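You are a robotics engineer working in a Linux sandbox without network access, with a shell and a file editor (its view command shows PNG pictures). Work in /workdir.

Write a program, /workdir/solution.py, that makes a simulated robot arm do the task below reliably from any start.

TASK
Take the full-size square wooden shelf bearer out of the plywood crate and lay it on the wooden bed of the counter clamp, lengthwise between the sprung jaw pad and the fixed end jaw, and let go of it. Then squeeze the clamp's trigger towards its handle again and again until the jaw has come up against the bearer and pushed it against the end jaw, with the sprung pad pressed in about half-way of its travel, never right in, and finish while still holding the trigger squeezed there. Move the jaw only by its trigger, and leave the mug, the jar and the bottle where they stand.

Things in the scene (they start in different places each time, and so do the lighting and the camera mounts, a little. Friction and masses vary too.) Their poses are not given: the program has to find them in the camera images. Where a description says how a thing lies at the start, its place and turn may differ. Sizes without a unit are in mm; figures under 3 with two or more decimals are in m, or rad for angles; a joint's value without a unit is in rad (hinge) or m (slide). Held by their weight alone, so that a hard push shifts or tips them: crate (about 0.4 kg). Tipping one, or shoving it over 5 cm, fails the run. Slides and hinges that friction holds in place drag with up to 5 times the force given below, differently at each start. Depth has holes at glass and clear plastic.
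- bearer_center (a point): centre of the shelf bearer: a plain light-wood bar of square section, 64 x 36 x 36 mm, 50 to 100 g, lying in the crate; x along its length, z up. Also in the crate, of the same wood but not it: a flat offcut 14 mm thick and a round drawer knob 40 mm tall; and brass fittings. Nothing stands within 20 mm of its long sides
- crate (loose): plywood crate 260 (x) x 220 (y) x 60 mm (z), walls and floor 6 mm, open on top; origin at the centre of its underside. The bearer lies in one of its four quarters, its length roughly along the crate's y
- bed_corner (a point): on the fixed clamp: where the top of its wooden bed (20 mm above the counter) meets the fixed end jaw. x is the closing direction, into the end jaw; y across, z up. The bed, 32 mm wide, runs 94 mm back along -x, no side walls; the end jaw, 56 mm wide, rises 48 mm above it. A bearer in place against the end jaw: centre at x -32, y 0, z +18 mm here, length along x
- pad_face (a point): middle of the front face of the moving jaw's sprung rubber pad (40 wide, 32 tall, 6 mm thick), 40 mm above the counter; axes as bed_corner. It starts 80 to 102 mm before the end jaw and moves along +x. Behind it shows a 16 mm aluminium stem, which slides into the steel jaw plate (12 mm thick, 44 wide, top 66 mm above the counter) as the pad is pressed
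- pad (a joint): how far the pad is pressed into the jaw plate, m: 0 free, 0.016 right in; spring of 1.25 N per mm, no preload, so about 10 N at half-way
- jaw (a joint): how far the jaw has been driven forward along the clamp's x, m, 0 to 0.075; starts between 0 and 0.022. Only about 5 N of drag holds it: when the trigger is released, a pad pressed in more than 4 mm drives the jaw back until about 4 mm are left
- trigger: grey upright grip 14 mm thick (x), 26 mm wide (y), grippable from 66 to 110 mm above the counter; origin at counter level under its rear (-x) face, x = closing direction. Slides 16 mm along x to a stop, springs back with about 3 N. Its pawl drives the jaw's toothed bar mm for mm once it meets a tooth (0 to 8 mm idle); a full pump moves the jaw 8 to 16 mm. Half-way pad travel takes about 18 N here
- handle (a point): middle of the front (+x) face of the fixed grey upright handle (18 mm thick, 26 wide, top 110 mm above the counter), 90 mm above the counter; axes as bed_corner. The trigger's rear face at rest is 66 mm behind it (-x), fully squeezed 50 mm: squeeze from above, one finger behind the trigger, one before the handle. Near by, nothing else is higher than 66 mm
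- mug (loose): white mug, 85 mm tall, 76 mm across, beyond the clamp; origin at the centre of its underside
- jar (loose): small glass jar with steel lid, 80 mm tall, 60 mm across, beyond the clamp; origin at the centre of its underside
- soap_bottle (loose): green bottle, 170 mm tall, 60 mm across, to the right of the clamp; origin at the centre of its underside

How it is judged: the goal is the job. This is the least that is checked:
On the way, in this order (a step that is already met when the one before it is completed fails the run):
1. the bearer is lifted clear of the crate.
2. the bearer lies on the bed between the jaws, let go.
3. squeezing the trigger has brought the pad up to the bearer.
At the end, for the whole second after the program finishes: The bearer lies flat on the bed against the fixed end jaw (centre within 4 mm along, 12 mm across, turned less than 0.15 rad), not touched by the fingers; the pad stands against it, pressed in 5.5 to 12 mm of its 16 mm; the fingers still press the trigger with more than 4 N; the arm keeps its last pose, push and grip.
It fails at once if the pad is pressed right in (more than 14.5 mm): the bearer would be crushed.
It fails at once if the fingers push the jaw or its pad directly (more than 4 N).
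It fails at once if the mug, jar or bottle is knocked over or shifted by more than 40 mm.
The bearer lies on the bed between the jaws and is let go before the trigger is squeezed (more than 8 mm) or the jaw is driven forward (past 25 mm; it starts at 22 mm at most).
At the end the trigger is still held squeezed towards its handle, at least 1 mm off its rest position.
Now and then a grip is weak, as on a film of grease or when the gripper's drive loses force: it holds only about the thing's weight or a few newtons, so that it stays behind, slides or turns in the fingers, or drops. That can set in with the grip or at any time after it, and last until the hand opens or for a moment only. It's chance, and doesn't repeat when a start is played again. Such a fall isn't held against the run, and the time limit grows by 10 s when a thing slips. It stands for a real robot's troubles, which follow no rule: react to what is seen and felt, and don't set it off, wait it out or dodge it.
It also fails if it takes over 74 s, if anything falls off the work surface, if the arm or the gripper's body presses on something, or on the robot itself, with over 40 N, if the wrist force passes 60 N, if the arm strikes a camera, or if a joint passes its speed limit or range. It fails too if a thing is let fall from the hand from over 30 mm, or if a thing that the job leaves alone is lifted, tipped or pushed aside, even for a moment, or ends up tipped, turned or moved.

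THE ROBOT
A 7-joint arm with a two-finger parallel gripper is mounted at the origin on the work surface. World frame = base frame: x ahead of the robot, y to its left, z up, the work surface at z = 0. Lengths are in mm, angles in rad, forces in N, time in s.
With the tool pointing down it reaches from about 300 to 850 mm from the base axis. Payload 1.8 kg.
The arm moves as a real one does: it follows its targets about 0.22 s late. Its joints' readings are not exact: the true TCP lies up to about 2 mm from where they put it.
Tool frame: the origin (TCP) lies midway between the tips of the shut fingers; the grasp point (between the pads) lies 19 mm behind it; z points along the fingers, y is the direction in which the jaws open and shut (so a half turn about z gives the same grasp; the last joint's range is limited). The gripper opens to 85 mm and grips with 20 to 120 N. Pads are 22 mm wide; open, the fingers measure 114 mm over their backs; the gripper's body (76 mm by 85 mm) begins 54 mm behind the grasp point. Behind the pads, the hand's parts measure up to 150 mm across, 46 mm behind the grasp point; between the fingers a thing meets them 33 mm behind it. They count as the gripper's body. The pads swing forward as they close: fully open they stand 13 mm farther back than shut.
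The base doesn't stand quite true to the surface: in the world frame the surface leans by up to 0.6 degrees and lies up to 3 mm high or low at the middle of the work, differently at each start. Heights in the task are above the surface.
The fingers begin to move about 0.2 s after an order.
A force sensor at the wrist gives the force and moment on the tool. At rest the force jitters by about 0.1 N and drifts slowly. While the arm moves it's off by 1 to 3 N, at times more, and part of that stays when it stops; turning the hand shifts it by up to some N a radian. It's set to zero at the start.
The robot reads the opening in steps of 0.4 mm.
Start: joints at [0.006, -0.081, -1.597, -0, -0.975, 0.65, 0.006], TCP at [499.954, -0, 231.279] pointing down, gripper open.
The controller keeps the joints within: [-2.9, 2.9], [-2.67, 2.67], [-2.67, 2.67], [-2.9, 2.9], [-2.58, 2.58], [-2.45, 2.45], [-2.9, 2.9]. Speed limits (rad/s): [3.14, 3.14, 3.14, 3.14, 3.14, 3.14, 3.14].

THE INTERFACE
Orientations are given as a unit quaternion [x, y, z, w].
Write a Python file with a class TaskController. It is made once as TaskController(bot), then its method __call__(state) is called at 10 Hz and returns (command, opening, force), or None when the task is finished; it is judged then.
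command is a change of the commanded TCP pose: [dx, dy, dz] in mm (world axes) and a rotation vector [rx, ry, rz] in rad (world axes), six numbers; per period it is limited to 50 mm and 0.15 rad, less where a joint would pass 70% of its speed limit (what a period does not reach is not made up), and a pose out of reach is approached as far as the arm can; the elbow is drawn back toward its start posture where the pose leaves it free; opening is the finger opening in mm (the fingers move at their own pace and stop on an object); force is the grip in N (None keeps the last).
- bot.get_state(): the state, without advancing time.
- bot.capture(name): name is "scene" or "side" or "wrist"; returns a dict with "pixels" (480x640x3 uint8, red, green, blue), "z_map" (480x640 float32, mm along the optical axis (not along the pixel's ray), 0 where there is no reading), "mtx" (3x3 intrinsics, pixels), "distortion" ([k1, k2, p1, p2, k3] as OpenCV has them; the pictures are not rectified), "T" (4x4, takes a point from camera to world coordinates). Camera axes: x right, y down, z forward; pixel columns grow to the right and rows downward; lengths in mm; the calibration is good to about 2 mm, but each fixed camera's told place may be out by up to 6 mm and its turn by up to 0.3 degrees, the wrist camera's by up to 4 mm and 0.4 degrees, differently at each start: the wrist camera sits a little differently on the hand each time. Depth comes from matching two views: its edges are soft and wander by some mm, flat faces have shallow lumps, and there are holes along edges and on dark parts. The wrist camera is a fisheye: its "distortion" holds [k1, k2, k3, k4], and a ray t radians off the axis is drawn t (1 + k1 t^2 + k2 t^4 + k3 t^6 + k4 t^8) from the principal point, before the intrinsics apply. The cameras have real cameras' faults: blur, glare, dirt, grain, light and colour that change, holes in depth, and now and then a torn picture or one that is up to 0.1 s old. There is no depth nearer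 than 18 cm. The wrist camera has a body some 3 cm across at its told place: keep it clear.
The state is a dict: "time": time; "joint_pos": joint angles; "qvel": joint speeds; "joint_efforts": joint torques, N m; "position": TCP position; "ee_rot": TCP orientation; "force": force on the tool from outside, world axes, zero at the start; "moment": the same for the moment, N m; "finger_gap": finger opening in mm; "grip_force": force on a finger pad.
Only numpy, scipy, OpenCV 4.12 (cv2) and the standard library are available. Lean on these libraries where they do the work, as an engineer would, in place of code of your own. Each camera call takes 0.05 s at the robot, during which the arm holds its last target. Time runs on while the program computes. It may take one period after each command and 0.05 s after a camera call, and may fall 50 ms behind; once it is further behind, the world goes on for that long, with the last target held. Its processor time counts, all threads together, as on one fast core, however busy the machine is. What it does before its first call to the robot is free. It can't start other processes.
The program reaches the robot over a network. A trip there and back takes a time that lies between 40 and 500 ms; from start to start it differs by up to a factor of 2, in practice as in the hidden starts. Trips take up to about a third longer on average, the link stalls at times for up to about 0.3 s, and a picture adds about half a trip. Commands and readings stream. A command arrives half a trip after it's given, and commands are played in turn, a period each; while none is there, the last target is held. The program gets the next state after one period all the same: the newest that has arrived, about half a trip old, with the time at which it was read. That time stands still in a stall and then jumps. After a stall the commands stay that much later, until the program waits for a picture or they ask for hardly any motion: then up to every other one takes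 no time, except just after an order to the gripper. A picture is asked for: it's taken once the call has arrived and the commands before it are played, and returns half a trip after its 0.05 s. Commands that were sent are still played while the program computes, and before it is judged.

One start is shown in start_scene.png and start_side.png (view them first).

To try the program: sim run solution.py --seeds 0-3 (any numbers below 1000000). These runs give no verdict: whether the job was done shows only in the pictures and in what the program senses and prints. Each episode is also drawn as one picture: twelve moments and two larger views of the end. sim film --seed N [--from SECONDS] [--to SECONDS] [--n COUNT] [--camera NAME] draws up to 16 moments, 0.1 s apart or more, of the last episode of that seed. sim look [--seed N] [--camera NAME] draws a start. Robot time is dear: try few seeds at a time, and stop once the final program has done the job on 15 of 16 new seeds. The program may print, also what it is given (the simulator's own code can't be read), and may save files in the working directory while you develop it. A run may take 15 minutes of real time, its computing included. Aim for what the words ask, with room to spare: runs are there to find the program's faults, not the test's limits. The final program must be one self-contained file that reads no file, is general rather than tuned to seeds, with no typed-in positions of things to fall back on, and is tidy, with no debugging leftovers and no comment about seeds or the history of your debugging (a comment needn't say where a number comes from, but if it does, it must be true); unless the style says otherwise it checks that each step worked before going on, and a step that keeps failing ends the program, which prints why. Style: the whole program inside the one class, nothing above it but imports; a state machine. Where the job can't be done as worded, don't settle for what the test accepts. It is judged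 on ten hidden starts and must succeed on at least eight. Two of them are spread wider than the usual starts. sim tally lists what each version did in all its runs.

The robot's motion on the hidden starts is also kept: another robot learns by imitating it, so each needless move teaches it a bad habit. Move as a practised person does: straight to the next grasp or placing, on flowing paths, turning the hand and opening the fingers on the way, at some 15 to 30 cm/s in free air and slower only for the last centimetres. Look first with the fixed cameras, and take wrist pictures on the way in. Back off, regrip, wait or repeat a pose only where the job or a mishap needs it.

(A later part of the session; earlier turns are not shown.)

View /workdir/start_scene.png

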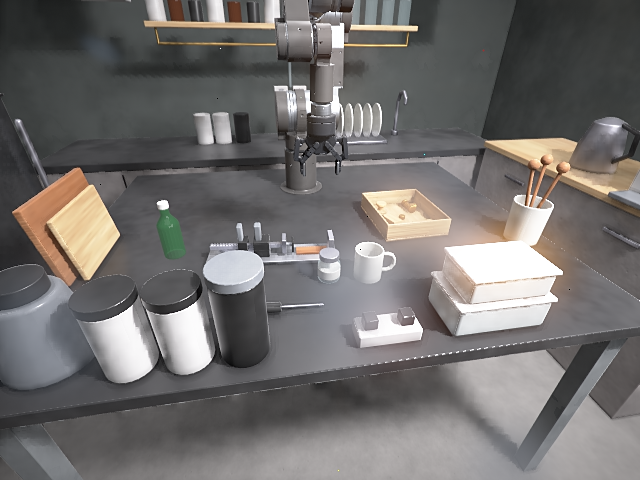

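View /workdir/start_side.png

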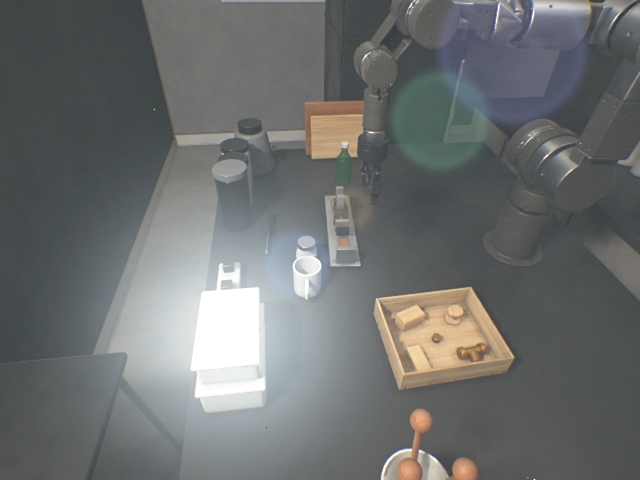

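```bash
cd /workdir; cp solution.py base.py; cat >> base.py <<'E'

    @staticmethod
    def _distance(local, boxes):
        b = np.array(boxes, float)
        x, y, z = local.T[:, :, None]
        dx, dy, dz = np.maximum(b[:, 0] - x, x - b[:, 1]), np.abs(y) - b[:, 2], z - b[:, 3]
        outside = np.sqrt(np.maximum(dx, 0) ** 2 + np.maximum(dy, 0) ** 2 + np.maximum(dz, 0) ** 2)
        return (outside + np.minimum(np.maximum(np.maximum(dx, dy), dz), 0)).min(1)

    def _refine(self, points, boxes, pose, gates=(10,5,3)):
        for gate in gates:
            local = self._local(points, pose)
            m = (local[:,2]>6)&(local[:,0]>min(b[0] for b in boxes)-12)&(local[:,0]<max(b[1] for b in boxes)+12)&(abs(local[:,1])<60)
            near = points[m]; near=near[::len(near)//3000+1]
            d = self._distance(self._local(near,pose), boxes)
            near = near[d<gate]
            pose = least_squares(lambda p: self._distance(self._local(near,p),boxes), pose, loss='soft_l1', x_scale=[1,1,1,.01], max_nfev=8).x
        return pose

    def __call__(self, st):
        self.st=st
        if not hasattr(self,'g'):
            self.g=self.run(); self.log=[]; self.shots=[]; self.open=85; self.force=40; self.tag=''
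            cap=self.bot.capture
            class B: pass
            b=B(); real=self.bot
            def capture(n):
                s=cap(n); self.shots.append((n,self.tag,self.st['time'],s)); return s
            b.capture=capture; b.get_state=real.get_state; self.bot=b
            self.cmd=np.r_[499.954,0,231.279,0]
        try: tgt=next(self.g)
        except StopIteration:
            import pickle
            pickle.dump((self.log,self.shots),open('d/x_%d.pkl'%round(self.clamp[0]),'wb')); return None
        d=tgt-self.cmd; self.cmd=tgt.copy()
        self.log.append((self.tag,st,tgt.copy(),self.open))
        return np.r_[d[:3],0,0,d[3]],self.open,self.force
    def glide(self,*legs):
        t=[0];P=[self.cmd]
        for p,v in legs:
            p=np.array(p,float);d=p-P[-1];t.append(t[-1]+max(np.linalg.norm(d[:3])/v,abs(d[3])/1.1,.01));P.append(p)
        ts=np.arange(-3,np.ceil(t[-1]/.1)+4)*.1
        w=np.array([1,2,2,1])/6
        path=np.array([np.convolve(np.interp(ts,t,c),w,'valid') for c in np.array(P).T]).T
        for p in path[1:]: yield p
    def hold(self,n):
        for i in range(n): yield self.cmd
    def z(self,xy,h): return h+self.surface['wrist']@[*xy[:2],1]
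    def at(self,pose,x,y,h,yaw):
        xy=pose[:2]+self._turn(pose[3])@[x,y]; return np.r_[xy,self.z(xy,h+pose[2]),yaw]
    def run(self):
        t=self
        cl={n:t._cloud(n) for n in('side','scene','wrist')}; P=np.vstack(list(cl.values()));P=P[P[:,2]<125]
        c=t._match(P,[(-350,24,45,12),(-94,0,16,20),(0,14,28,66),(-262,-170,23,66),(-258,-192,13,110)],0,8,np.radians(np.arange(0,360,8)),14)[1]
        cr=t._match(P,[(-134,134,114,60),(-120,120,100,6)],0,8,np.radians(np.arange(0,180,5)),16)
        L=t._local(cl['side'],cr[1]); Q=cl['side'][(abs(L[:,0])<125)&(abs(L[:,1])<105)]
        b=t._match(Q,t.BEARER,6,3,np.radians(np.arange(0,180,7.5)),12)[1]
        c=t._refine(P,t.CLAMP,c); print('clamp',c,'bearer',b); self.clamp=c
        yaw=(b[3]+.785)%np.pi-.785; b[3]=yaw
        self.open=52;self.tag='toB'
        yield from self.glide((self.at(b,0,0,115,yaw),250)); yield from self.hold(8)
        P=t._cloud('wrist'); b=t._refine(P,t.BEARER,b); print('bearer',b); yaw=b[3]
        self.tag='down'
        yield from self.glide((self.at(b,0,0,40,yaw),200),(self.at(b,0,0,10,yaw),80)); yield from self.hold(5)
        self.open=0;self.tag='close'; yield from self.hold(8); t._cloud('wrist')
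        self.tag='carry'
        yield from self.glide((self.at(b,0,0,125,yaw),200),(self.at(c,-39,0,130,c[3]),250)); yield from self.hold(8)
        P=t._cloud('wrist'); c=t._refine(P,t.CLAMP,c); print('clamp',c)
        self.tag='place'
        yield from self.glide((self.at(c,-39,0,45,c[3]),150))
        f0=self.st['force'][2]
        for i in range(30):
            yield self.cmd-[0,0,1.5,0]
            if self.st['force'][2]-f0>5: break
        self.open=56;self.tag='open'; yield from self.hold(6)
        self.tag='toT'
        yield from self.glide((self.at(c,-39,0,150,c[3]),200),(self.at(c,-180,0,165,c[3]-np.pi/2),250)); self.open=85;yield from self.hold(8)
        P=t._cloud('wrist'); c=t._refine(P,t.CLAMP,c); print('clamp',c); y=c[3]-np.pi/2
        self.tag='downT'
        yield from self.glide((self.at(c,-225,0,135,y),200),(self.at(c,-225,0,74,y),100)); yield from self.hold(5)
        self.force=60
        for k in range(2):
            self.tag='sq%d'%k
            for g in list(np.arange(72,47.9,-1))+[48]*5:
                self.open=g; yield self.at(c,-192-np.clip(g,50,66)/2,0,74,y)
            t._cloud('wrist')
            self.tag='rel'
            for g in [54,60,66,72,72,72,72,72]:
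                self.open=g; yield self.at(c,-192-np.clip(g,50,66)/2,0,74,y)
E
sim run base.py --seeds 1; ls d pics
cat > pl.py <<'E'
import pickle,sys,numpy as np
from scipy.spatial.transform import Rotation as R
log,shots=pickle.load(open(sys.argv[1],'rb'))[:2]
np.set_printoptions(precision=1,suppress=True,linewidth=200,floatmode='fixed')
for tag,st,c,o in log:
    if len(sys.argv)>2 and not any(tag.startswith(a) for a in sys.argv[2:]): continue
    r=(R.from_quat(st['ee_rot'])*(R.from_euler('z',c[3])*R.from_euler('x',np.pi)).inv()).as_rotvec()
    print(tag,'%.2f'%st['time'],c[:3],st['position']-c[:3],r*1000,'F',st['force'],'o %.1f g %.1f gf %.1f'%(o,st['finger_gap'],st['grip_force']))
E
python3 pl.py d/x_*.pkl
```

```text
seed 1: ran (26.87 s, 0.48 s of it while the program computed)
  peaks (forces smoothed over 0.04 s; joint_speed as a share of its limit): {'wrist_N': 19.46, 'joint_speed': 0.31}
  printed:
    clamp [ 5.81568734e+02 -1.05922003e+01  9.73137772e-02  1.83546593e+00] bearer [485.26308911 335.5412465    6.           1.70169602]
    bearer [483.9797777  331.48932238   5.5417928    1.70810974]
    clamp [ 5.82276876e+02 -1.72106046e+01  3.71624137e-01  1.84914299e+00]
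    clamp [580.20293587 -12.24509568   0.69053736   1.84274941]
seed 1 drawn, picture: /workdir/pics/film_5_1.png
1 run
d:
g0.pkl
g1.pkl
g2.pkl
g3.pkl
x_582.pkl

pics:
c.png
film_5_1.png
g0.png
g1.png
g2.png
g3.png
look_1.png
m.png
t1.png
t3.png
toB 0.00 [499.8   3.6 230.1] [-6.2 -3.1 -7.9] [  1.0  19.5 -18.3] F [0.0 0.0 0.0] o 52.0 g 85.5 gf 0.0
toB 0.96 [499.3  14.5 226.6] [ -5.8 -13.9  -4.6] [  0.5  19.8 -73.2] F [ 0.1  0.3 -0.2] o 52.0 g 85.5 gf 0.0
toB 1.07 [498.5  32.5 220.8] [ -5.0 -32.0   1.2] [  -0.4   19.8 -164.0] F [-0.3  0.1 -0.0] o 52.0 g 85.5 gf 0.0
toB 1.17 [497.6  54.2 213.9] [ -4.1 -51.9   8.1] [  -1.7   19.9 -260.3] F [-0.8 -0.9 -1.1] o 52.0 g 81.0 gf 0.0
toB 1.27 [496.6  75.9 206.9] [ -1.8 -65.9  15.4] [  -1.9   15.2 -330.5] F [ 0.2 -0.0  0.1] o 52.0 g 67.6 gf 0.0
toB 1.37 [495.7  97.6 199.9] [  2.5 -73.9  22.8] [  -0.0    4.6 -372.4] F [1.7 0.6 1.4] o 52.0 g 53.2 gf 0.0
toB 1.46 [494.7 119.3 192.9] [  3.7 -79.2  26.9] [   1.1    0.7 -400.7] F [ 1.8  2.0 -1.0] o 52.0 g 52.1 gf 0.0
toB 1.57 [493.8 141.0 186.0] [  4.1 -79.1  28.3] [   1.9   -1.6 -401.5] F [ 0.8  1.9 -0.3] o 52.0 g 52.1 gf 0.0
toB 1.67 [492.8 162.7 179.0] [  3.7 -81.0  28.6] [   1.7   -0.4 -412.9] F [-0.5  3.3 -0.3] o 52.0 g 52.1 gf 0.0
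toB 1.77 [491.9 184.4 172.0] [  4.1 -83.5  29.5] [   1.8   -0.7 -424.6] F [0.3 2.8 0.4] o 52.0 g 52.1 gf 0.0
toB 1.87 [490.9 206.1 165.0] [  4.2 -84.8  29.9] [   1.8   -0.7 -430.7] F [1.3 2.9 3.4] o 52.0 g 52.1 gf 0.0
toB 1.96 [490.0 227.7 158.1] [  3.9 -87.2  29.9] [   1.3    0.4 -442.3] F [ 2.1  3.3 -0.2] o 52.0 g 52.1 gf 0.0
toB 2.06 [489.0 249.4 151.1] [  2.0 -88.1  27.7] [  -1.1    4.5 -443.5] F [0.8 4.1 0.2] o 52.0 g 52.1 gf 0.0
toB 2.17 [488.1 271.1 144.1] [  0.3 -87.2  25.3] [  -3.6    8.0 -434.9] F [ 3.0  5.1 -1.2] o 52.0 g 52.1 gf 0.0
toB 2.27 [487.1 292.8 137.2] [  0.8 -87.2  25.6] [  -3.3    6.9 -435.1] F [3.5 4.9 1.0] o 52.0 g 52.1 gf 0.0
toB 2.37 [486.3 312.6 130.8] [  0.6 -85.5  25.0] [  -3.7    7.1 -425.4] F [2.8 6.1 0.7] o 52.0 g 52.1 gf 0.0
toB 2.47 [485.6 326.8 126.2] [  0.3 -78.2  22.5] [  -4.0    7.2 -387.7] F [ 2.0  5.3 -0.1] o 52.0 g 52.1 gf 0.0
toB 2.57 [485.3 333.8 124.0] [ -0.0 -63.6  17.7] [  -3.3    6.4 -314.0] F [ 1.7  7.2 -1.3] o 52.0 g 52.1 gf 0.0
toB 2.67 [485.3 335.5 123.4] [ -0.4 -44.4  11.3] [  -2.1    5.2 -218.8] F [1.5 7.7 1.7] o 52.0 g 52.1 gf 0.0
toB 2.77 [485.3 335.5 123.4] [ -1.1 -26.5   5.2] [  -1.4    4.5 -130.8] F [0.3 8.1 0.5] o 52.0 g 52.1 gf 0.0
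toB 2.87 [485.3 335.5 123.4] [ -2.2 -14.1   0.8] [ -1.8   5.2 -67.9] F [ 1.1  9.1 -0.6] o 52.0 g 52.1 gf 0.0
toB 2.97 [485.3 335.5 123.4] [-2.7 -6.9 -1.5] [ -2.1   5.6 -31.3] F [-0.1  8.1 -0.3] o 52.0 g 52.1 gf 0.0
toB 3.07 [485.3 335.5 123.4] [-1.7 -3.1 -1.1] [ -0.7   3.5 -13.8] F [ 0.3  7.9 -0.2] o 52.0 g 52.1 gf 0.0
toB 3.17 [485.3 335.5 123.4] [-0.7 -1.2 -0.2] [ 0.7  1.4 -6.3] F [0.6 8.0 0.1] o 52.0 g 52.1 gf 0.0
toB 3.27 [485.3 335.5 123.4] [-0.4 -0.7  0.0] [ 0.5  0.7 -3.0] F [ 0.7  8.0 -0.3] o 52.0 g 52.1 gf 0.0
toB 3.36 [485.3 335.5 123.4] [-0.2 -0.5  0.0] [ 0.2  0.4 -1.7] F [ 0.3  8.0 -0.2] o 52.0 g 52.1 gf 0.0
toB 3.47 [485.3 335.5 123.4] [-0.1 -0.3  0.0] [ 0.1  0.2 -0.8] F [ 0.6  7.9 -0.0] o 52.0 g 52.1 gf 0.0
down 3.56 [485.2 335.4 120.1] [0.0 0.0 3.3] [ 0.0  0.1 -0.7] F [ 0.6  7.9 -0.2] o 52.0 g 52.1 gf 0.0
down 3.83 [485.0 334.8 110.1] [ 0.2  0.7 13.3] [-0.1  0.0 -1.2] F [ 0.6  8.0 -0.2] o 52.0 g 52.1 gf 0.0
down 3.92 [484.8 333.9  93.5] [ 0.5  1.6 29.9] [-0.1  0.1 -2.5] F [ 0.5  7.9 -0.2] o 52.0 g 52.1 gf 0.0
down 4.03 [484.4 332.9  73.9] [ 1.2  2.9 48.7] [-0.1 -0.0 -3.7] F [-0.2  7.9 -0.0] o 52.0 g 52.1 gf 0.0
down 4.13 [484.2 332.1  56.9] [ 4.3  5.6 61.7] [ 4.5 -7.0 -4.0] F [1.2 8.5 1.3] o 52.0 g 52.1 gf 0.0
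down 4.23 [484.0 331.6  43.8] [ 3.1  5.1 61.6] [ 3.0 -4.8 -3.0] F [ 1.1  7.5 -0.0] o 52.0 g 52.1 gf 0.0
down 4.33 [484.0 331.5  34.2] [ 0.6  3.5 52.7] [-0.2 -0.1 -1.1] F [0.3 7.4 0.9] o 52.0 g 52.1 gf 0.0
down 4.43 [484.0 331.5  26.8] [-0.8  2.5 42.4] [-1.5  1.8  1.0] F [0.6 7.6 0.3] o 52.0 g 52.1 gf 0.0
down 4.53 [484.0 331.5  21.4] [-1.3  1.9 34.1] [-1.6  2.1  2.1] F [1.9 8.5 0.1] o 52.0 g 52.1 gf 0.0
down 4.63 [484.0 331.5  18.7] [-0.8  1.1 24.2] [-1.2  1.3  1.6] F [ 2.0  8.0 -0.2] o 52.0 g 52.1 gf 0.0
down 4.72 [484.0 331.5  18.0] [-0.3  0.7 16.6] [-0.6  0.5  1.1] F [0.9 7.8 0.3] o 52.0 g 52.1 gf 0.0
down 4.83 [484.0 331.5  18.0] [-0.0  0.3  9.1] [-0.4  0.1  0.6] F [ 0.6  8.1 -0.1] o 52.0 g 52.1 gf 0.0
down 4.93 [484.0 331.5  18.0] [-0.0  0.1  4.5] [-0.4  0.1  0.3] F [ 0.3  7.9 -0.2] o 52.0 g 52.1 gf 0.0
down 5.03 [484.0 331.5  18.0] [0.1 0.1 2.3] [-0.2 -0.2  0.1] F [ 0.5  7.8 -0.1] o 52.0 g 52.1 gf 0.0
down 5.13 [484.0 331.5  18.0] [0.3 0.2 1.2] [ 0.2 -0.7  0.1] F [0.8 8.1 0.1] o 52.0 g 52.1 gf 0.0
down 5.22 [484.0 331.5  18.0] [0.4 0.2 0.8] [ 0.3 -0.9  0.1] F [0.6 8.2 0.1] o 52.0 g 52.1 gf 0.0
close 5.33 [484.0 331.5  18.0] [0.3 0.1 0.5] [ 0.1 -0.7  0.1] F [0.4 8.1 0.0] o 0.0 g 52.1 gf 0.0
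close 5.43 [484.0 331.5  18.0] [0.3 0.1 0.3] [ 0.1 -0.6  0.1] F [0.7 8.0 0.0] o 0.0 g 52.1 gf 0.0
close 5.53 [484.0 331.5  18.0] [0.3 0.1 0.2] [ 0.1 -0.6  0.1] F [0.6 8.0 0.3] o 0.0 g 52.1 gf 0.0
close 5.62 [484.0 331.5  18.0] [0.3 0.1 0.1] [ 0.1 -0.7  0.1] F [ 0.5  8.1 -0.0] o 0.0 g 49.6 gf 0.0
close 5.73 [484.0 331.5  18.0] [0.6 0.3 0.5] [ 0.4 -1.2 -0.0] F [-0.2  8.3 -0.1] o 0.0 g 35.2 gf 41.2
close 5.83 [484.0 331.5  18.0] [0.8 0.5 0.5] [ 1.0 -1.9  0.1] F [ 0.4  8.1 -0.2] o 0.0 g 35.2 gf 41.2
close 5.93 [484.0 331.5  18.0] [0.7 0.3 0.4] [ 0.8 -1.8  0.1] F [ 0.8  7.9 -0.2] o 0.0 g 35.2 gf 41.3
close 6.03 [484.0 331.5  18.0] [0.7 0.3 0.3] [ 0.8 -1.7  0.0] F [0.6 7.8 1.8] o 0.0 g 35.2 gf 41.6
carry 6.13 [484.0 331.5  21.3] [ 0.7  0.3 -3.0] [ 0.8 -1.7  0.1] F [0.7 8.0 2.2] o 0.0 g 35.2 gf 41.6
carry 6.38 [484.0 331.5  31.3] [  0.7   0.3 -13.0] [ 0.6 -1.5  0.1] F [0.3 7.7 4.3] o 0.0 g 35.2 gf 41.8
carry 6.48 [484.0 331.5  48.0] [  0.7   0.3 -29.7] [ 0.6 -1.5  0.1] F [0.5 7.7 4.6] o 0.0 g 35.2 gf 41.9
carry 6.58 [484.0 331.5  68.0] [  0.7   0.3 -49.7] [ 0.7 -1.6  0.0] F [1.8 9.1 2.9] o 0.0 g 35.2 gf 41.7
carry 6.67 [484.0 331.5  88.0] [ -4.8  -3.4 -68.3] [-7.3 10.3 -0.1] F [-0.7  6.9 -2.4] o 0.0 g 35.2 gf 41.3
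carry 6.78 [484.3 330.5 107.1] [ -5.8  -2.9 -74.1] [-8.5 12.0 -0.4] F [-1.3  8.3 -2.9] o 0.0 g 35.2 gf 41.3
carry 6.88 [486.0 324.5 122.1] [ -2.9   6.3 -67.7] [-1.8  2.1 -2.3] F [ 1.5  8.2 -1.3] o 0.0 g 35.2 gf 41.3
carry 6.97 [490.0 310.4 130.4] [ -5.6  21.2 -56.7] [ 0.2 -0.7 -6.7] F [-0.4  8.7 -0.5] o 0.0 g 35.2 gf 41.3
carry 7.08 [495.9 289.4 132.8] [-11.2  41.5 -38.5] [  0.6  -1.1 -12.6] F [ 0.2  8.7 -0.3] o 0.0 g 35.2 gf 41.3
carry 7.18 [502.8 265.4 132.6] [-16.4  61.6 -21.9] [  1.6  -2.3 -18.3] F [-0.6  9.3 -1.2] o 0.0 g 35.2 gf 41.3
carry 7.28 [509.6 241.3 132.5] [-20.2  75.5 -10.2] [  1.7  -2.4 -22.6] F [ 0.5  7.3 -1.1] o 0.0 g 35.2 gf 41.3
carry 7.38 [516.4 217.3 132.4] [-20.5  84.0  -1.5] [  3.1  -5.0 -26.1] F [-0.7  8.2 -0.4] o 0.0 g 35.2 gf 41.3
carry 7.47 [523.2 193.2 132.2] [-20.6  89.9   3.4] [  4.2  -7.5 -28.7] F [1.0 8.5 1.5] o 0.0 g 35.2 gf 41.2
carry 7.58 [530.1 169.2 132.1] [-22.4  88.2   3.9] [  0.8  -1.9 -29.5] F [-0.6  8.1 -0.9] o 0.0 g 35.2 gf 41.3
carry 7.68 [536.9 145.1 132.0] [-22.3  88.8   4.4] [  0.9  -2.5 -30.1] F [ 0.2  6.3 -0.4] o 0.0 g 35.2 gf 41.3
carry 7.78 [543.7 121.1 131.8] [-22.3  88.9   4.7] [  0.8  -2.5 -30.5] F [-0.2  6.8  0.2] o 0.0 g 35.2 gf 41.3
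carry 7.88 [550.5  97.0 131.7] [-22.4  88.9   4.7] [  0.7  -2.5 -30.6] F [ 0.4  8.9 -1.5] o 0.0 g 35.2 gf 41.3
carry 7.98 [557.4  73.0 131.6] [-22.4  88.9   4.7] [  0.6  -2.5 -30.7] F [-0.4  8.4  0.3] o 0.0 g 35.2 gf 41.3
carry 8.08 [564.2  48.9 131.4] [-22.6  88.8   4.7] [  0.5  -2.6 -30.8] F [-0.2  8.7 -0.6] o 0.0 g 35.2 gf 41.3
carry 8.18 [571.0  24.9 131.3] [-24.2  90.5   4.9] [  0.4  -2.7 -31.5] F [ 0.2  8.2 -0.8] o 0.0 g 35.2 gf 41.3
carry 8.28 [577.8   0.8 131.2] [-25.7  88.3   4.0] [ -0.1  -0.8 -30.8] F [-1.0  9.2 -0.3] o 0.0 g 35.2 gf 41.3
carry 8.38 [584.2 -21.4 131.1] [-26.6  86.3   3.4] [ -0.5   2.0 -30.2] F [-0.7  7.9  0.3] o 0.0 g 35.2 gf 41.3
carry 8.48 [588.8 -37.7 131.0] [-24.1  78.8   3.5] [ -0.3   1.1 -27.6] F [ 0.7  9.2 -2.2] o 0.0 g 35.2 gf 41.3
carry 8.58 [591.2 -46.1 130.9] [-19.8  63.3   3.4] [ -0.3   1.3 -22.7] F [ 0.4  9.4 -1.5] o 0.0 g 35.2 gf 41.3
carry 8.68 [591.8 -48.2 130.9] [-14.2  42.9   3.1] [ -0.4   1.5 -16.9] F [ 0.5  8.2 -2.0] o 0.0 g 35.2 gf 41.3
carry 8.78 [591.8 -48.2 130.9] [-9.2 23.9  2.8] [ -0.5   1.6 -11.8] F [ 1.0  7.5 -1.5] o 0.0 g 35.2 gf 41.3
carry 8.88 [591.8 -48.2 130.9] [-5.4 11.0  2.5] [-0.5  1.2 -8.0] F [-0.1  7.0 -1.1] o 0.0 g 35.2 gf 41.3
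carry 8.98 [591.8 -48.2 130.9] [-2.6  4.6  1.6] [-0.4  0.2 -4.3] F [ 0.1  7.9 -1.0] o 0.0 g 35.2 gf 41.3
carry 9.08 [591.8 -48.2 130.9] [-1.7  2.1  0.8] [-0.2  1.1 -1.5] F [ 0.1  8.1 -1.1] o 0.0 g 35.2 gf 41.3
carry 9.18 [591.8 -48.2 130.9] [-0.9  1.3  0.4] [-0.2  0.7  0.1] F [ 0.2  8.4 -0.8] o 0.0 g 35.2 gf 41.3
carry 9.28 [591.8 -48.2 130.9] [-0.5  0.9  0.3] [-0.2  0.4  0.8] F [ 0.2  8.6 -0.9] o 0.0 g 35.2 gf 41.3
carry 9.38 [591.8 -48.2 130.9] [-0.3  0.6  0.2] [-0.2  0.3  0.8] F [-0.3  8.4 -0.9] o 0.0 g 35.2 gf 41.3
carry 9.48 [591.8 -48.2 130.9] [-0.2  0.4  0.1] [-0.2  0.2  0.6] F [-0.0  8.7 -1.0] o 0.0 g 35.2 gf 41.3
place 9.58 [591.8 -48.4 128.4] [-0.2  0.4  2.5] [-0.2  0.2  0.0] F [-0.1  8.6 -0.8] o 0.0 g 35.2 gf 41.3
place 9.82 [591.9 -49.0 120.9] [-0.2  0.7 10.0] [-0.2  0.1 -1.5] F [-0.0  8.5 -0.8] o 0.0 g 35.2 gf 41.3
place 9.92 [592.1 -49.9 108.5] [-0.3  1.7 22.4] [-0.2 -0.0 -3.6] F [-0.1  8.5 -0.9] o 0.0 g 35.2 gf 41.3
place 10.03 [592.3 -51.1  93.5] [-0.1  2.6 36.6] [-0.3 -0.2 -5.5] F [ 0.0  8.5 -0.8] o 0.0 g 35.2 gf 41.3
place 10.12 [592.5 -52.2  78.6] [ 2.3  3.1 48.8] [-0.7 -5.3 -7.0] F [0.7 8.4 0.5] o 0.0 g 35.2 gf 41.3
place 10.22 [592.7 -53.3  64.5] [ 2.9  3.5 53.5] [-0.8 -7.0 -7.8] F [0.9 8.2 0.8] o 0.0 g 35.2 gf 41.3
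place 10.32 [592.9 -54.1  53.6] [ 0.2  3.5 49.1] [-0.3 -0.5 -7.7] F [ 0.9  7.3 -0.6] o 0.0 g 35.2 gf 41.3
place 10.43 [593.0 -54.6  47.8] [-0.4  2.9 39.9] [-0.2  1.0 -6.5] F [-0.1  8.1 -0.6] o 0.0 g 35.2 gf 41.3
place 10.53 [593.0 -54.7  46.2] [-0.4  2.0 27.6] [-0.1  1.3 -4.7] F [ 0.1  7.3 -1.1] o 0.0 g 35.2 gf 41.3
place 10.62 [593.0 -54.7  44.7] [-0.7  1.2 18.0] [-0.1  2.1 -3.0] F [ 0.9  8.2 -1.9] o 0.0 g 35.2 gf 41.3
place 10.72 [593.0 -54.7  43.2] [-0.8  0.5 10.4] [-0.0  2.2 -1.6] F [-0.3  8.4 -1.7] o 0.0 g 35.2 gf 41.3
place 10.82 [593.0 -54.7  41.7] [-0.2  0.2  7.7] [-0.2  0.8 -0.7] F [-0.4  9.0 -0.9] o 0.0 g 35.2 gf 41.3
place 10.93 [593.0 -54.7  40.2] [0.5 0.0 7.0] [-0.4 -1.0 -0.2] F [ 0.3  8.5 -0.7] o 0.0 g 35.2 gf 41.3
place 11.02 [593.0 -54.7  38.7] [ 0.5 -0.0  6.7] [-0.4 -1.2 -0.0] F [-0.1  8.4 -0.7] o 0.0 g 35.2 gf 41.3
place 11.12 [593.0 -54.7  37.2] [ 0.3 -0.0  6.1] [-0.3 -0.8  0.1] F [ 0.1  8.6 -1.0] o 0.0 g 35.2 gf 41.3
place 11.22 [593.0 -54.7  35.7] [ 0.2 -0.1  5.9] [-0.3 -0.6  0.1] F [-0.0  8.7 -0.8] o 0.0 g 35.2 gf 41.3
place 11.32 [593.0 -54.7  34.2] [ 0.2 -0.1  5.7] [-0.3 -0.4  0.1] F [ 0.0  8.7 -0.9] o 0.0 g 35.2 gf 41.3
place 11.43 [593.0 -54.7  32.7] [ 0.1 -0.1  5.6] [-0.3 -0.2  0.1] F [ 0.2  8.5 -1.2] o 0.0 g 35.2 gf 41.3
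place 11.53 [593.0 -54.7  31.2] [ 0.1 -0.1  5.6] [-0.3 -0.2  0.1] F [ 0.1  8.1 -1.1] o 0.0 g 35.2 gf 41.3
place 11.62 [593.0 -54.7  29.7] [ 0.0 -0.1  5.5] [-0.3 -0.1  0.1] F [-0.1  8.3 -0.9] o 0.0 g 35.2 gf 41.3
place 11.72 [593.0 -54.7  28.2] [ 0.0 -0.1  5.6] [-0.3 -0.0  0.1] F [-0.2  8.0 -0.7] o 0.0 g 35.2 gf 41.3
place 11.82 [593.0 -54.7  26.7] [ 0.0 -0.1  5.7] [-0.3 -0.1  0.1] F [ 0.1  8.6 -0.9] o 0.0 g 35.2 gf 41.3
open 11.93 [593.0 -54.7  26.7] [ 0.6 -0.2  4.9] [-0.5 -1.0  0.1] F [-0.4  8.0  7.7] o 56.0 g 35.2 gf 42.4
open 12.03 [593.0 -54.7  26.7] [ 0.6 -0.2  4.9] [-0.5 -0.1  0.2] F [-2.5  8.3 12.0] o 56.0 g 35.2 gf 42.9
open 12.12 [593.0 -54.7  26.7] [ 0.6 -0.2  4.9] [-0.4  0.6  0.2] F [-4.1  8.6 17.9] o 56.0 g 35.2 gf 43.6
open 12.22 [593.0 -54.7  26.7] [ 2.4 -0.3  3.7] [-0.9 -5.2  0.2] F [2.2 8.5 1.8] o 56.0 g 38.7 gf 0.0
open 12.32 [593.0 -54.7  26.7] [-0.5 -0.1 -0.4] [-0.2  0.9 -0.1] F [-1.0  8.1 -0.6] o 56.0 g 53.5 gf 0.0
open 12.43 [593.0 -54.7  26.7] [ 0.3 -0.1 -0.1] [-0.4 -1.1  0.2] F [-0.1  8.4  0.4] o 56.0 g 56.0 gf 0.0
toT 12.53 [593.0 -54.7  30.0] [-0.2 -0.1 -3.8] [-0.3  0.1 -0.0] F [-0.6  8.4  0.1] o 56.0 g 56.0 gf 0.0
toT 12.62 [593.0 -54.7  40.0] [  0.3  -0.1 -13.5] [-0.4 -1.0  0.1] F [0.0 8.6 0.4] o 56.0 g 56.0 gf 0.0
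toT 12.72 [593.0 -54.7  56.7] [ -0.0  -0.1 -30.5] [-0.3 -0.3  0.1] F [-0.3  8.3  0.1] o 56.0 g 56.0 gf 0.0
toT 12.82 [593.0 -54.7  76.7] [  0.2  -0.1 -50.2] [-0.4 -0.8  0.1] F [0.3 8.6 0.1] o 56.0 g 56.0 gf 0.0
toT 12.92 [593.0 -54.7  96.7] [ -3.9   0.3 -68.1] [ 0.6  8.5 -0.1] F [ 0.4  8.7 -0.4] o 56.0 g 56.0 gf 0.0
toT 13.03 [593.0 -54.7 116.7] [ -4.1   0.3 -74.3] [ 0.6  9.3 -0.0] F [-1.1  8.7 -0.4] o 56.0 g 56.0 gf 0.0
toT 13.12 [593.3 -55.9 134.2] [ -0.4   1.2 -71.6] [-0.2  0.5 14.3] F [0.7 9.9 0.9] o 56.0 g 56.0 gf 0.0
toT 13.22 [594.5 -60.0 146.1] [ -0.6   5.1 -63.3] [-0.5 -1.4 61.0] F [1.5 8.1 0.5] o 56.0 g 56.0 gf 0.0
toT 13.32 [596.6 -67.2 151.7] [ -2.7  12.3 -49.5] [ -0.5  -1.3 144.4] F [ 0.4  9.4 -0.5] o 56.0 g 56.0 gf 0.0
toT 13.43 [599.2 -76.3 153.5] [ -4.8  20.7 -32.9] [ -0.7  -2.1 238.8] F [ 0.1  7.9 -0.5] o 56.0 g 56.0 gf 0.0
toT 13.53 [601.9 -85.8 154.5] [ -6.5  27.5 -19.1] [ -0.9  -2.8 316.4] F [ 0.0  8.4 -0.7] o 56.0 g 56.0 gf 0.0
toT 13.62 [604.6 -95.3 155.5] [ -8.1  32.0 -10.4] [ -0.9  -2.4 367.4] F [0.7 8.1 0.6] o 56.0 g 56.0 gf 0.0
toT 13.72 [ 607.3 -104.8  156.5] [-9.2 34.2 -4.7] [ -1.3  -3.4 394.6] F [ 0.5  7.5 -0.8] o 56.0 g 56.0 gf 0.0
toT 13.82 [ 610.0 -114.3  157.5] [-8.8 35.1 -0.4] [ -2.6  -6.6 407.3] F [ 2.5  7.0 -0.9] o 56.0 g 56.0 gf 0.0
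toT 13.93 [ 612.7 -123.8  158.5] [-10.8  35.7  -0.4] [ -1.1  -2.3 412.7] F [1.2 7.3 0.2] o 56.0 g 56.0 gf 0.0
toT 14.03 [ 615.4 -133.3  159.5] [-12.2  36.1  -0.6] [  0.1   1.0 415.0] F [ 1.0  6.1 -0.6] o 56.0 g 56.0 gf 0.0
toT 14.12 [ 618.2 -142.8  160.5] [-12.1  36.1  -0.5] [  0.0   0.7 415.9] F [ 2.2  6.0 -0.2] o 56.0 g 56.0 gf 0.0
toT 14.22 [ 620.9 -152.3  161.5] [-12.1  36.2  -0.4] [  0.1   0.9 416.3] F [1.2 5.1 2.0] o 56.0 g 56.0 gf 0.0
toT 14.32 [ 623.6 -161.8  162.6] [-12.2  36.2  -0.5] [  0.2   1.1 416.4] F [1.3 5.3 0.6] o 56.0 g 56.0 gf 0.0
toT 14.42 [ 626.3 -171.2  163.6] [-12.5  37.1  -0.6] [  0.3   1.2 425.6] F [ 1.5  4.4 -0.7] o 56.0 g 56.0 gf 0.0
toT 14.53 [ 628.8 -180.0  164.5] [-12.1  35.5  -0.5] [  0.3   1.3 407.4] F [ 1.4  4.6 -0.1] o 56.0 g 56.0 gf 0.0
toT 14.62 [ 630.6 -186.3  165.2] [-11.2  32.4  -0.2] [  0.4   1.5 370.9] F [2.3 3.9 0.4] o 56.0 g 56.0 gf 0.0
toT 14.72 [ 631.5 -189.5  165.5] [-9.4 26.1  0.4] [  0.4   1.6 298.9] F [1.3 2.6 0.0] o 56.0 g 56.0 gf 0.0
toT 14.82 [ 631.7 -190.3  165.6] [-7.1 17.9  1.1] [  0.3   1.6 206.1] F [ 2.0  1.4 -0.1] o 56.0 g 56.0 gf 0.0
toT 14.93 [ 631.7 -190.3  165.6] [-5.1 10.4  1.8] [  0.2   1.7 121.3] F [ 1.4  0.8 -0.4] o 85.0 g 56.0 gf 0.0
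toT 15.03 [ 631.7 -190.3  165.6] [-3.7  5.1  2.2] [ 0.2  1.9 62.2] F [ 1.4  0.3 -0.0] o 85.0 g 56.0 gf 0.0
toT 15.12 [ 631.7 -190.3  165.6] [-2.8  2.3  2.5] [ 0.2  1.9 28.4] F [ 0.7  0.9 -0.1] o 85.0 g 56.0 gf 0.0
toT 15.22 [ 631.7 -190.3  165.6] [-1.4  1.0  2.3] [-0.3  0.1 13.2] F [ 0.7  1.1 -0.4] o 85.0 g 58.4 gf 0.0
toT 15.32 [ 631.7 -190.3  165.6] [-1.0  0.6  1.2] [0.0 0.8 5.7] F [ 1.0  1.5 -0.5] o 85.0 g 72.5 gf 0.0
toT 15.42 [ 631.7 -190.3  165.6] [-0.7  0.6  0.5] [0.5 0.9 2.5] F [1.2 1.0 0.2] o 85.0 g 84.5 gf 0.0
toT 15.53 [ 631.7 -190.3  165.6] [-0.3  0.4  0.3] [0.4 0.5 1.2] F [ 0.9  1.2 -0.1] o 85.0 g 84.8 gf 0.0
toT 15.62 [ 631.7 -190.3  165.6] [-0.2  0.3  0.2] [0.3 0.4 0.6] F [ 1.0  1.1 -0.1] o 85.0 g 84.8 gf 0.0
downT 15.72 [ 632.3 -192.9  163.6] [-0.7  2.8  2.1] [0.3 0.3 0.7] F [ 1.0  1.0 -0.1] o 85.0 g 84.8 gf 0.0
downT 16.02 [ 634.1 -200.7  157.6] [-2.4 10.5  8.0] [0.2 0.0 1.7] F [ 1.0  1.1 -0.1] o 85.0 g 84.8 gf 0.0
downT 16.12 [ 636.8 -212.3  147.7] [-4.9 22.0 17.8] [ 0.2 -0.2  3.4] F [ 0.7  1.2 -0.2] o 85.0 g 84.8 gf 0.0
downT 16.23 [ 639.2 -222.6  136.4] [-6.6 30.5 28.0] [ 0.2 -0.5  4.3] F [0.3 1.9 0.2] o 85.0 g 84.8 gf 0.0
downT 16.32 [ 640.4 -227.7  125.8] [-6.6 30.9 35.2] [ 0.2 -0.4  5.0] F [1.4 2.1 0.6] o 85.0 g 84.8 gf 0.0
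downT 16.43 [ 640.6 -229.0  115.6] [-5.7 23.0 37.0] [1.0 2.5 3.3] F [1.1 1.2 0.5] o 85.0 g 84.8 gf 0.0
downT 16.52 [ 640.6 -229.0  105.6] [-3.9 13.3 36.4] [1.1 2.9 0.7] F [ 0.4  0.5 -1.0] o 85.0 g 84.8 gf 0.0
downT 16.62 [ 640.6 -229.0   95.6] [-2.5  6.3 35.7] [ 1.2  3.2 -0.9] F [ 1.1  0.6 -0.0] o 85.0 g 84.8 gf 0.0
downT 16.72 [ 640.6 -229.0   86.3] [-0.4  2.5 37.2] [ 0.4  0.6 -1.1] F [ 0.5  1.2 -0.6] o 85.0 g 84.8 gf 0.0
downT 16.82 [ 640.6 -229.0   79.3] [ 3.5 -0.2 37.1] [-2.6 -7.5 -0.4] F [1.3 1.4 0.0] o 85.0 g 84.8 gf 0.0
downT 16.92 [ 640.6 -229.0   75.7] [ 2.4 -0.1 30.4] [-1.5 -4.8  0.1] F [2.0 0.9 0.6] o 85.0 g 84.8 gf 0.0
downT 17.02 [ 640.6 -229.0   74.8] [ 0.5  0.4 18.9] [ 0.2 -0.2  0.3] F [1.0 1.2 0.0] o 85.0 g 84.8 gf 0.0
downT 17.12 [ 640.6 -229.0   74.8] [ 0.2  0.4 10.6] [0.4 0.3 0.3] F [ 0.9  1.3 -0.4] o 85.0 g 84.8 gf 0.0
downT 17.22 [ 640.6 -229.0   74.8] [0.1 0.3 5.5] [0.4 0.4 0.2] F [ 1.0  1.3 -0.9] o 85.0 g 84.8 gf 0.0
downT 17.32 [ 640.6 -229.0   74.8] [0.2 0.2 2.4] [0.2 0.0 0.1] F [ 0.9  0.8 -0.7] o 85.0 g 84.8 gf 0.0
downT 17.43 [ 640.6 -229.0   74.8] [0.4 0.1 1.4] [-0.0 -0.7  0.1] F [ 0.9  0.9 -0.4] o 85.0 g 84.8 gf 0.0
downT 17.52 [ 640.6 -229.0   74.8] [0.4 0.0 1.0] [-0.1 -0.9  0.0] F [1.2 1.1 0.1] o 85.0 g 84.8 gf 0.0
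sq0 17.62 [ 640.6 -229.0   74.8] [0.4 0.0 0.6] [-0.1 -0.8 -0.0] F [0.8 1.2 0.0] o 72.0 g 84.8 gf 0.0
sq0 17.73 [ 640.6 -229.0   74.8] [0.3 0.0 0.4] [-0.0 -0.7 -0.0] F [ 1.0  1.4 -0.0] o 71.0 g 84.8 gf 0.0
sq0 17.82 [ 640.6 -229.0   74.8] [ 0.3 -0.0  0.2] [-0.0 -0.7 -0.0] F [ 1.0  1.2 -0.1] o 70.0 g 84.8 gf 0.0
sq0 17.93 [ 640.6 -229.0   74.8] [ 0.4 -0.0  0.2] [-0.1 -0.8 -0.1] F [ 1.0  1.2 -0.0] o 69.0 g 80.6 gf 0.0
sq0 18.02 [ 640.6 -229.0   74.8] [ 0.7 -0.6  0.3] [-1.4 -1.7 -0.4] F [ 0.7 -2.1  0.5] o 68.0 g 71.1 gf 1.2
sq0 18.12 [ 640.6 -229.0   74.8] [ 0.8 -1.0  0.4] [-1.5 -2.2 -0.6] F [ 0.8 -2.0 -0.6] o 67.0 g 70.0 gf 1.6
sq0 18.23 [ 640.6 -229.0   74.8] [ 0.9 -1.1  0.6] [-1.5 -2.6 -0.8] F [ 0.9 -1.7  0.4] o 66.0 g 69.0 gf 1.3
sq0 18.32 [ 640.5 -228.5   74.8] [ 1.0 -1.5  0.6] [-1.3 -2.7 -0.7] F [ 1.1 -0.8  1.8] o 65.0 g 67.9 gf 0.9
sq0 18.43 [ 640.4 -228.0   74.8] [ 1.3 -2.0  0.6] [-1.5 -2.9 -0.7] F [ 1.1 -1.2  2.2] o 64.0 g 67.2 gf 1.1
sq0 18.52 [ 640.2 -227.5   74.8] [ 1.5 -2.5  0.7] [-1.6 -3.0 -0.6] F [ 1.0 -1.3  2.5] o 63.0 g 66.2 gf 1.2
sq0 18.62 [ 640.1 -227.0   74.8] [ 1.7 -3.0  0.6] [-1.7 -3.2 -0.6] F [ 1.3 -1.5  2.2] o 62.0 g 65.1 gf 1.2
sq0 18.73 [ 640.0 -226.6   74.8] [ 1.8 -3.5  0.5] [-1.7 -3.6 -0.5] F [ 2.0 -1.5  2.6] o 61.0 g 64.1 gf 1.3
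sq0 18.82 [ 639.8 -226.1   74.8] [ 1.4 -3.6 -0.3] [-1.3 -2.7 -0.2] F [ 2.7 -1.4  2.3] o 60.0 g 63.0 gf 1.4
sq0 18.93 [ 639.7 -225.6   74.8] [ 0.6 -3.8 -1.0] [-0.6 -1.0 -1.2] F [ 3.2 -1.0  2.1] o 59.0 g 62.0 gf 1.4
sq0 19.02 [ 639.6 -225.1   74.8] [-0.0 -3.6 -1.6] [-0.1  1.0 -1.6] F [ 2.6 -1.6  2.6] o 58.0 g 61.2 gf 1.5
sq0 19.12 [ 639.4 -224.6   74.8] [-0.0 -3.8 -1.7] [-1.0  1.4 -1.8] F [ 1.8 -5.3  1.7] o 57.0 g 60.2 gf 3.1
sq0 19.23 [ 639.3 -224.2   74.8] [ 0.3 -4.6 -1.5] [-2.3  0.3 -2.4] F [ 1.7 -8.3  0.4] o 56.0 g 59.1 gf 4.5
sq0 19.32 [ 639.2 -223.7   74.8] [ 0.4 -5.1 -1.4] [-2.5 -0.4 -2.8] F [ 1.5 -7.8  7.3] o 55.0 g 58.1 gf 10.0
sq0 19.43 [ 639.0 -223.2   74.8] [ 0.4 -5.1 -1.2] [-2.4 -0.5 -2.8] F [ 2.0 -7.2  6.0] o 54.0 g 57.4 gf 11.3
sq0 19.52 [ 638.9 -222.7   74.8] [ 0.4 -5.1 -1.0] [-2.2 -0.5 -2.9] F [ 1.7 -6.6  6.8] o 53.0 g 56.3 gf 11.7
sq0 19.62 [ 638.8 -222.2   74.8] [ 0.4 -5.1 -0.8] [-2.1 -0.5 -2.9] F [ 1.4 -6.1  7.8] o 52.0 g 55.3 gf 11.9
sq0 19.73 [ 638.6 -221.8   74.8] [ 0.4 -5.1 -0.6] [-2.1 -0.5 -2.9] F [ 1.2 -5.9  8.2] o 51.0 g 54.2 gf 12.0
sq0 19.82 [ 638.5 -221.3   74.8] [ 0.4 -5.2 -0.4] [-2.2 -0.4 -2.9] F [ 1.3 -6.1  8.8] o 50.0 g 53.2 gf 12.1
sq0 19.92 [ 638.5 -221.3   74.8] [ 0.3 -4.7 -0.2] [-2.0 -0.4 -2.9] F [ 1.0 -5.3  9.0] o 49.0 g 52.4 gf 12.8
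sq0 20.02 [ 638.5 -221.3   74.8] [ 0.2 -4.2  0.0] [-2.2 -0.3 -2.9] F [ 0.7 -5.8  9.5] o 48.0 g 51.4 gf 12.4
sq0 20.12 [ 638.5 -221.3   74.8] [ 0.1 -3.7  0.2] [-2.1 -0.3 -2.9] F [ 0.3 -5.4 10.3] o 48.0 g 50.3 gf 12.6
sq0 20.23 [ 638.5 -221.3   74.8] [-0.0 -3.4  0.3] [-2.1 -0.1 -2.8] F [ 0.4 -5.3 11.9] o 48.0 g 49.6 gf 22.9
sq0 20.32 [ 638.5 -221.3   74.8] [-0.1 -3.2  0.5] [-2.2  0.1 -2.6] F [-0.1 -5.5 11.1] o 48.0 g 48.9 gf 45.4
sq0 20.43 [ 638.5 -221.3   74.8] [-0.1 -3.2  0.5] [-2.1  0.1 -2.7] F [ 0.2 -5.1 10.1] o 48.0 g 48.9 gf 46.0
sq0 20.52 [ 638.5 -221.3   74.8] [-0.1 -3.2  0.5] [-2.2  0.1 -2.6] F [ 0.1 -5.3 10.1] o 48.0 g 48.9 gf 45.9
rel 20.62 [ 639.0 -223.2   74.8] [-0.6 -1.3  0.5] [-2.2  0.0 -2.6] F [-0.2 -5.7 10.1] o 54.0 g 48.9 gf 45.9
rel 20.87 [ 639.8 -226.1   74.8] [-1.4  1.6  0.5] [-2.3  0.0 -2.6] F [-0.1 -6.1 10.3] o 60.0 g 48.9 gf 45.7
rel 20.97 [ 640.6 -229.0   74.8] [-2.2  4.5  0.5] [-2.3  0.0 -2.6] F [-0.0 -5.9 10.3] o 66.0 g 48.9 gf 45.7
rel 21.07 [ 640.6 -229.0   74.8] [-2.6  5.6 -0.6] [ 0.3  1.0 -2.6] F [ 2.2 -0.1  3.5] o 72.0 g 53.2 gf 1.8
rel 21.17 [ 640.6 -229.0   74.8] [-3.7  6.5 -1.6] [1.4 4.4 0.5] F [ 0.5  0.4 -0.4] o 72.0 g 58.8 gf 0.6
rel 21.27 [ 640.6 -229.0   74.8] [-3.9  6.3 -2.8] [2.7 7.3 3.0] F [ 1.2  1.1 -0.6] o 72.0 g 64.8 gf 0.2
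rel 21.37 [ 640.6 -229.0   74.8] [-3.4  4.1 -2.8] [2.6 7.4 2.2] F [ 1.4  0.2 -0.6] o 72.0 g 70.4 gf 0.4
rel 21.46 [ 640.6 -229.0   74.8] [-2.8  3.0 -1.8] [2.2 6.7 1.8] F [ 0.8  0.2 -0.6] o 72.0 g 72.2 gf 0.5
sq1 21.56 [ 640.6 -229.0   74.8] [-2.0  1.8 -0.9] [1.6 4.9 1.0] F [ 0.6  0.0 -0.7] o 72.0 g 72.2 gf 0.4
sq1 21.67 [ 640.6 -229.0   74.8] [-1.3  0.7 -0.6] [0.7 3.0 0.2] F [ 0.7 -0.8 -1.1] o 71.0 g 72.2 gf 1.0
sq1 21.77 [ 640.6 -229.0   74.8] [-1.0 -0.0 -0.6] [ 0.2  2.2 -0.4] F [ 0.6 -1.6 -2.0] o 70.0 g 72.2 gf 1.2
sq1 21.87 [ 640.6 -229.0   74.8] [-0.9 -0.2 -0.5] [ 0.1  1.9 -0.6] F [ 0.4 -2.0 -1.9] o 69.0 g 72.2 gf 1.4
sq1 21.97 [ 640.6 -229.0   74.8] [-0.6 -0.8 -0.1] [-0.7  1.1 -0.9] F [-0.1 -3.1 -2.9] o 68.0 g 71.1 gf 2.0
sq1 22.07 [ 640.6 -229.0   74.8] [-0.3 -1.1  0.2] [-1.2  0.4 -1.0] F [ 0.2 -4.0 -3.3] o 67.0 g 70.0 gf 2.4
sq1 22.17 [ 640.6 -229.0   74.8] [-0.1 -1.5  0.5] [-1.6 -0.2 -1.3] F [-0.0 -4.6 -3.2] o 66.0 g 69.0 gf 2.8
sq1 22.27 [ 640.5 -228.5   74.8] [ 0.2 -2.4  0.7] [-2.1 -0.7 -1.6] F [ 0.1 -5.5 -2.2] o 65.0 g 68.3 gf 3.1
sq1 22.37 [ 640.4 -228.0   74.8] [ 0.4 -3.2  0.9] [-2.6 -1.1 -1.9] F [-1.0 -6.6 -1.0] o 64.0 g 67.2 gf 3.7
sq1 22.47 [ 640.2 -227.5   74.8] [ 0.6 -3.4  1.0] [-1.5 -1.3 -1.9] F [-0.2 -2.7  3.0] o 63.0 g 66.2 gf 1.6
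sq1 22.56 [ 640.1 -227.0   74.8] [ 1.0 -2.6  0.5] [-0.8 -1.2 -0.4] F [ 1.3 -1.0  1.9] o 62.0 g 65.1 gf 1.2
sq1 22.67 [ 640.0 -226.6   74.8] [ 1.3 -3.2  0.7] [-0.5 -1.7 -0.9] F [ 0.8 -2.0  0.9] o 61.0 g 64.1 gf 1.4
sq1 22.77 [ 639.8 -226.1   74.8] [ 1.5 -3.8  0.7] [-0.4 -2.0 -1.0] F [ 1.0 -1.1  2.2] o 60.0 g 63.0 gf 1.1
sq1 22.86 [ 639.7 -225.6   74.8] [ 1.7 -4.3  0.8] [-0.6 -2.2 -1.9] F [ 1.2 -1.2  2.7] o 59.0 g 62.3 gf 1.3
sq1 22.96 [ 639.6 -225.1   74.8] [ 1.9 -4.6  0.9] [-0.8 -2.1 -2.5] F [ 0.8 -1.9  3.0] o 58.0 g 61.2 gf 1.4
sq1 23.07 [ 639.4 -224.6   74.8] [ 1.9 -3.6  0.2] [-0.7 -2.1 -1.4] F [ 1.2 -1.7  2.6] o 57.0 g 60.2 gf 1.5
sq1 23.17 [ 639.3 -224.2   74.8] [ 1.9 -3.4  0.3] [-1.7 -2.6 -1.0] F [ 1.0 -5.3  0.2] o 56.0 g 59.1 gf 3.0
sq1 23.26 [ 639.2 -223.7   74.8] [ 2.3 -4.3  0.4] [-3.1 -4.2 -1.5] F [ 0.8 -7.7  0.9] o 55.0 g 58.1 gf 3.8
sq1 23.37 [ 639.0 -223.2   74.8] [ 2.4 -4.6  0.6] [-3.0 -5.0 -1.8] F [ 1.2 -6.9  0.2] o 54.0 g 57.4 gf 10.8
sq1 23.47 [ 638.9 -222.7   74.8] [ 2.4 -4.7  0.8] [-2.7 -5.1 -1.9] F [ 1.2 -5.6  2.9] o 53.0 g 56.3 gf 12.4
sq1 23.57 [ 638.8 -222.2   74.8] [ 2.4 -4.7  1.0] [-2.6 -5.1 -1.9] F [ 0.7 -4.9  4.2] o 52.0 g 55.3 gf 12.8
sq1 23.67 [ 638.6 -221.8   74.8] [ 2.4 -4.7  1.2] [-2.6 -5.0 -1.9] F [ 0.5 -5.0  5.2] o 51.0 g 54.2 gf 12.9
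sq1 23.77 [ 638.5 -221.3   74.8] [ 2.4 -4.7  1.4] [-2.7 -5.0 -1.9] F [ 0.7 -5.0  5.9] o 50.0 g 53.5 gf 12.9
sq1 23.86 [ 638.5 -221.3   74.8] [ 2.2 -4.2  1.6] [-2.6 -4.9 -2.0] F [ 0.1 -4.4  3.1] o 49.0 g 52.4 gf 10.6
sq1 23.96 [ 638.5 -221.3   74.8] [ 2.1 -3.8  1.7] [-2.6 -4.9 -2.0] F [ 0.3 -4.2  3.7] o 48.0 g 51.4 gf 10.7
sq1 24.07 [ 638.5 -221.3   74.8] [ 2.0 -3.3  1.9] [-2.6 -4.8 -1.9] F [-0.2 -4.6  8.1] o 48.0 g 50.3 gf 13.2
sq1 24.17 [ 638.5 -221.3   74.8] [ 1.9 -2.9  2.1] [-2.6 -4.6 -1.9] F [-0.4 -4.7  8.2] o 48.0 g 49.6 gf 22.4
sq1 24.27 [ 638.5 -221.3   74.8] [ 1.8 -2.8  2.2] [-2.6 -4.5 -1.8] F [-0.8 -4.9 10.5] o 48.0 g 48.9 gf 44.6
sq1 24.37 [ 638.5 -221.3   74.8] [ 1.8 -2.8  2.3] [-2.7 -4.5 -1.7] F [-0.5 -4.9  8.2] o 48.0 g 48.9 gf 45.3
sq1 24.47 [ 638.5 -221.3   74.8] [ 1.8 -2.8  2.2] [-2.8 -4.5 -1.7] F [-0.8 -5.3  8.1] o 48.0 g 48.9 gf 45.2
rel 24.57 [ 639.0 -223.2   74.8] [ 1.3 -0.8  2.3] [-2.8 -4.5 -1.7] F [-0.9 -5.5  8.0] o 54.0 g 48.9 gf 45.1
rel 24.82 [ 639.8 -226.1   74.8] [0.5 2.1 2.3] [-2.9 -4.5 -1.7] F [-0.9 -5.7  8.0] o 60.0 g 48.9 gf 45.0
rel 24.92 [ 640.6 -229.0   74.8] [-0.3  5.0  2.3] [-2.8 -4.5 -1.7] F [-0.9 -5.6  8.0] o 66.0 g 48.9 gf 45.0
rel 25.01 [ 640.6 -229.0   74.8] [-0.4  5.7  1.5] [-1.1 -4.4 -1.9] F [ 2.4 -1.5  3.2] o 72.0 g 52.4 gf 1.8
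rel 25.11 [ 640.6 -229.0   74.8] [-1.0  7.0  0.7] [ 0.5 -2.0  1.6] F [1.6 1.6 0.6] o 72.0 g 57.4 gf 0.3
rel 25.22 [ 640.6 -229.0   74.8] [-1.1  6.1 -0.9] [1.1 0.6 3.8] F [ 1.2  0.7 -1.7] o 72.0 g 64.8 gf 1.3
rel 25.32 [ 640.6 -229.0   74.8] [-1.3  4.0 -1.0] [1.6 2.6 2.6] F [0.4 0.5 0.5] o 72.0 g 70.4 gf 0.0
rel 25.42 [ 640.6 -229.0   74.8] [-0.8  2.7 -1.0] [1.5 2.0 1.8] F [ 1.0  0.4 -0.8] o 72.0 g 72.2 gf 0.5
```

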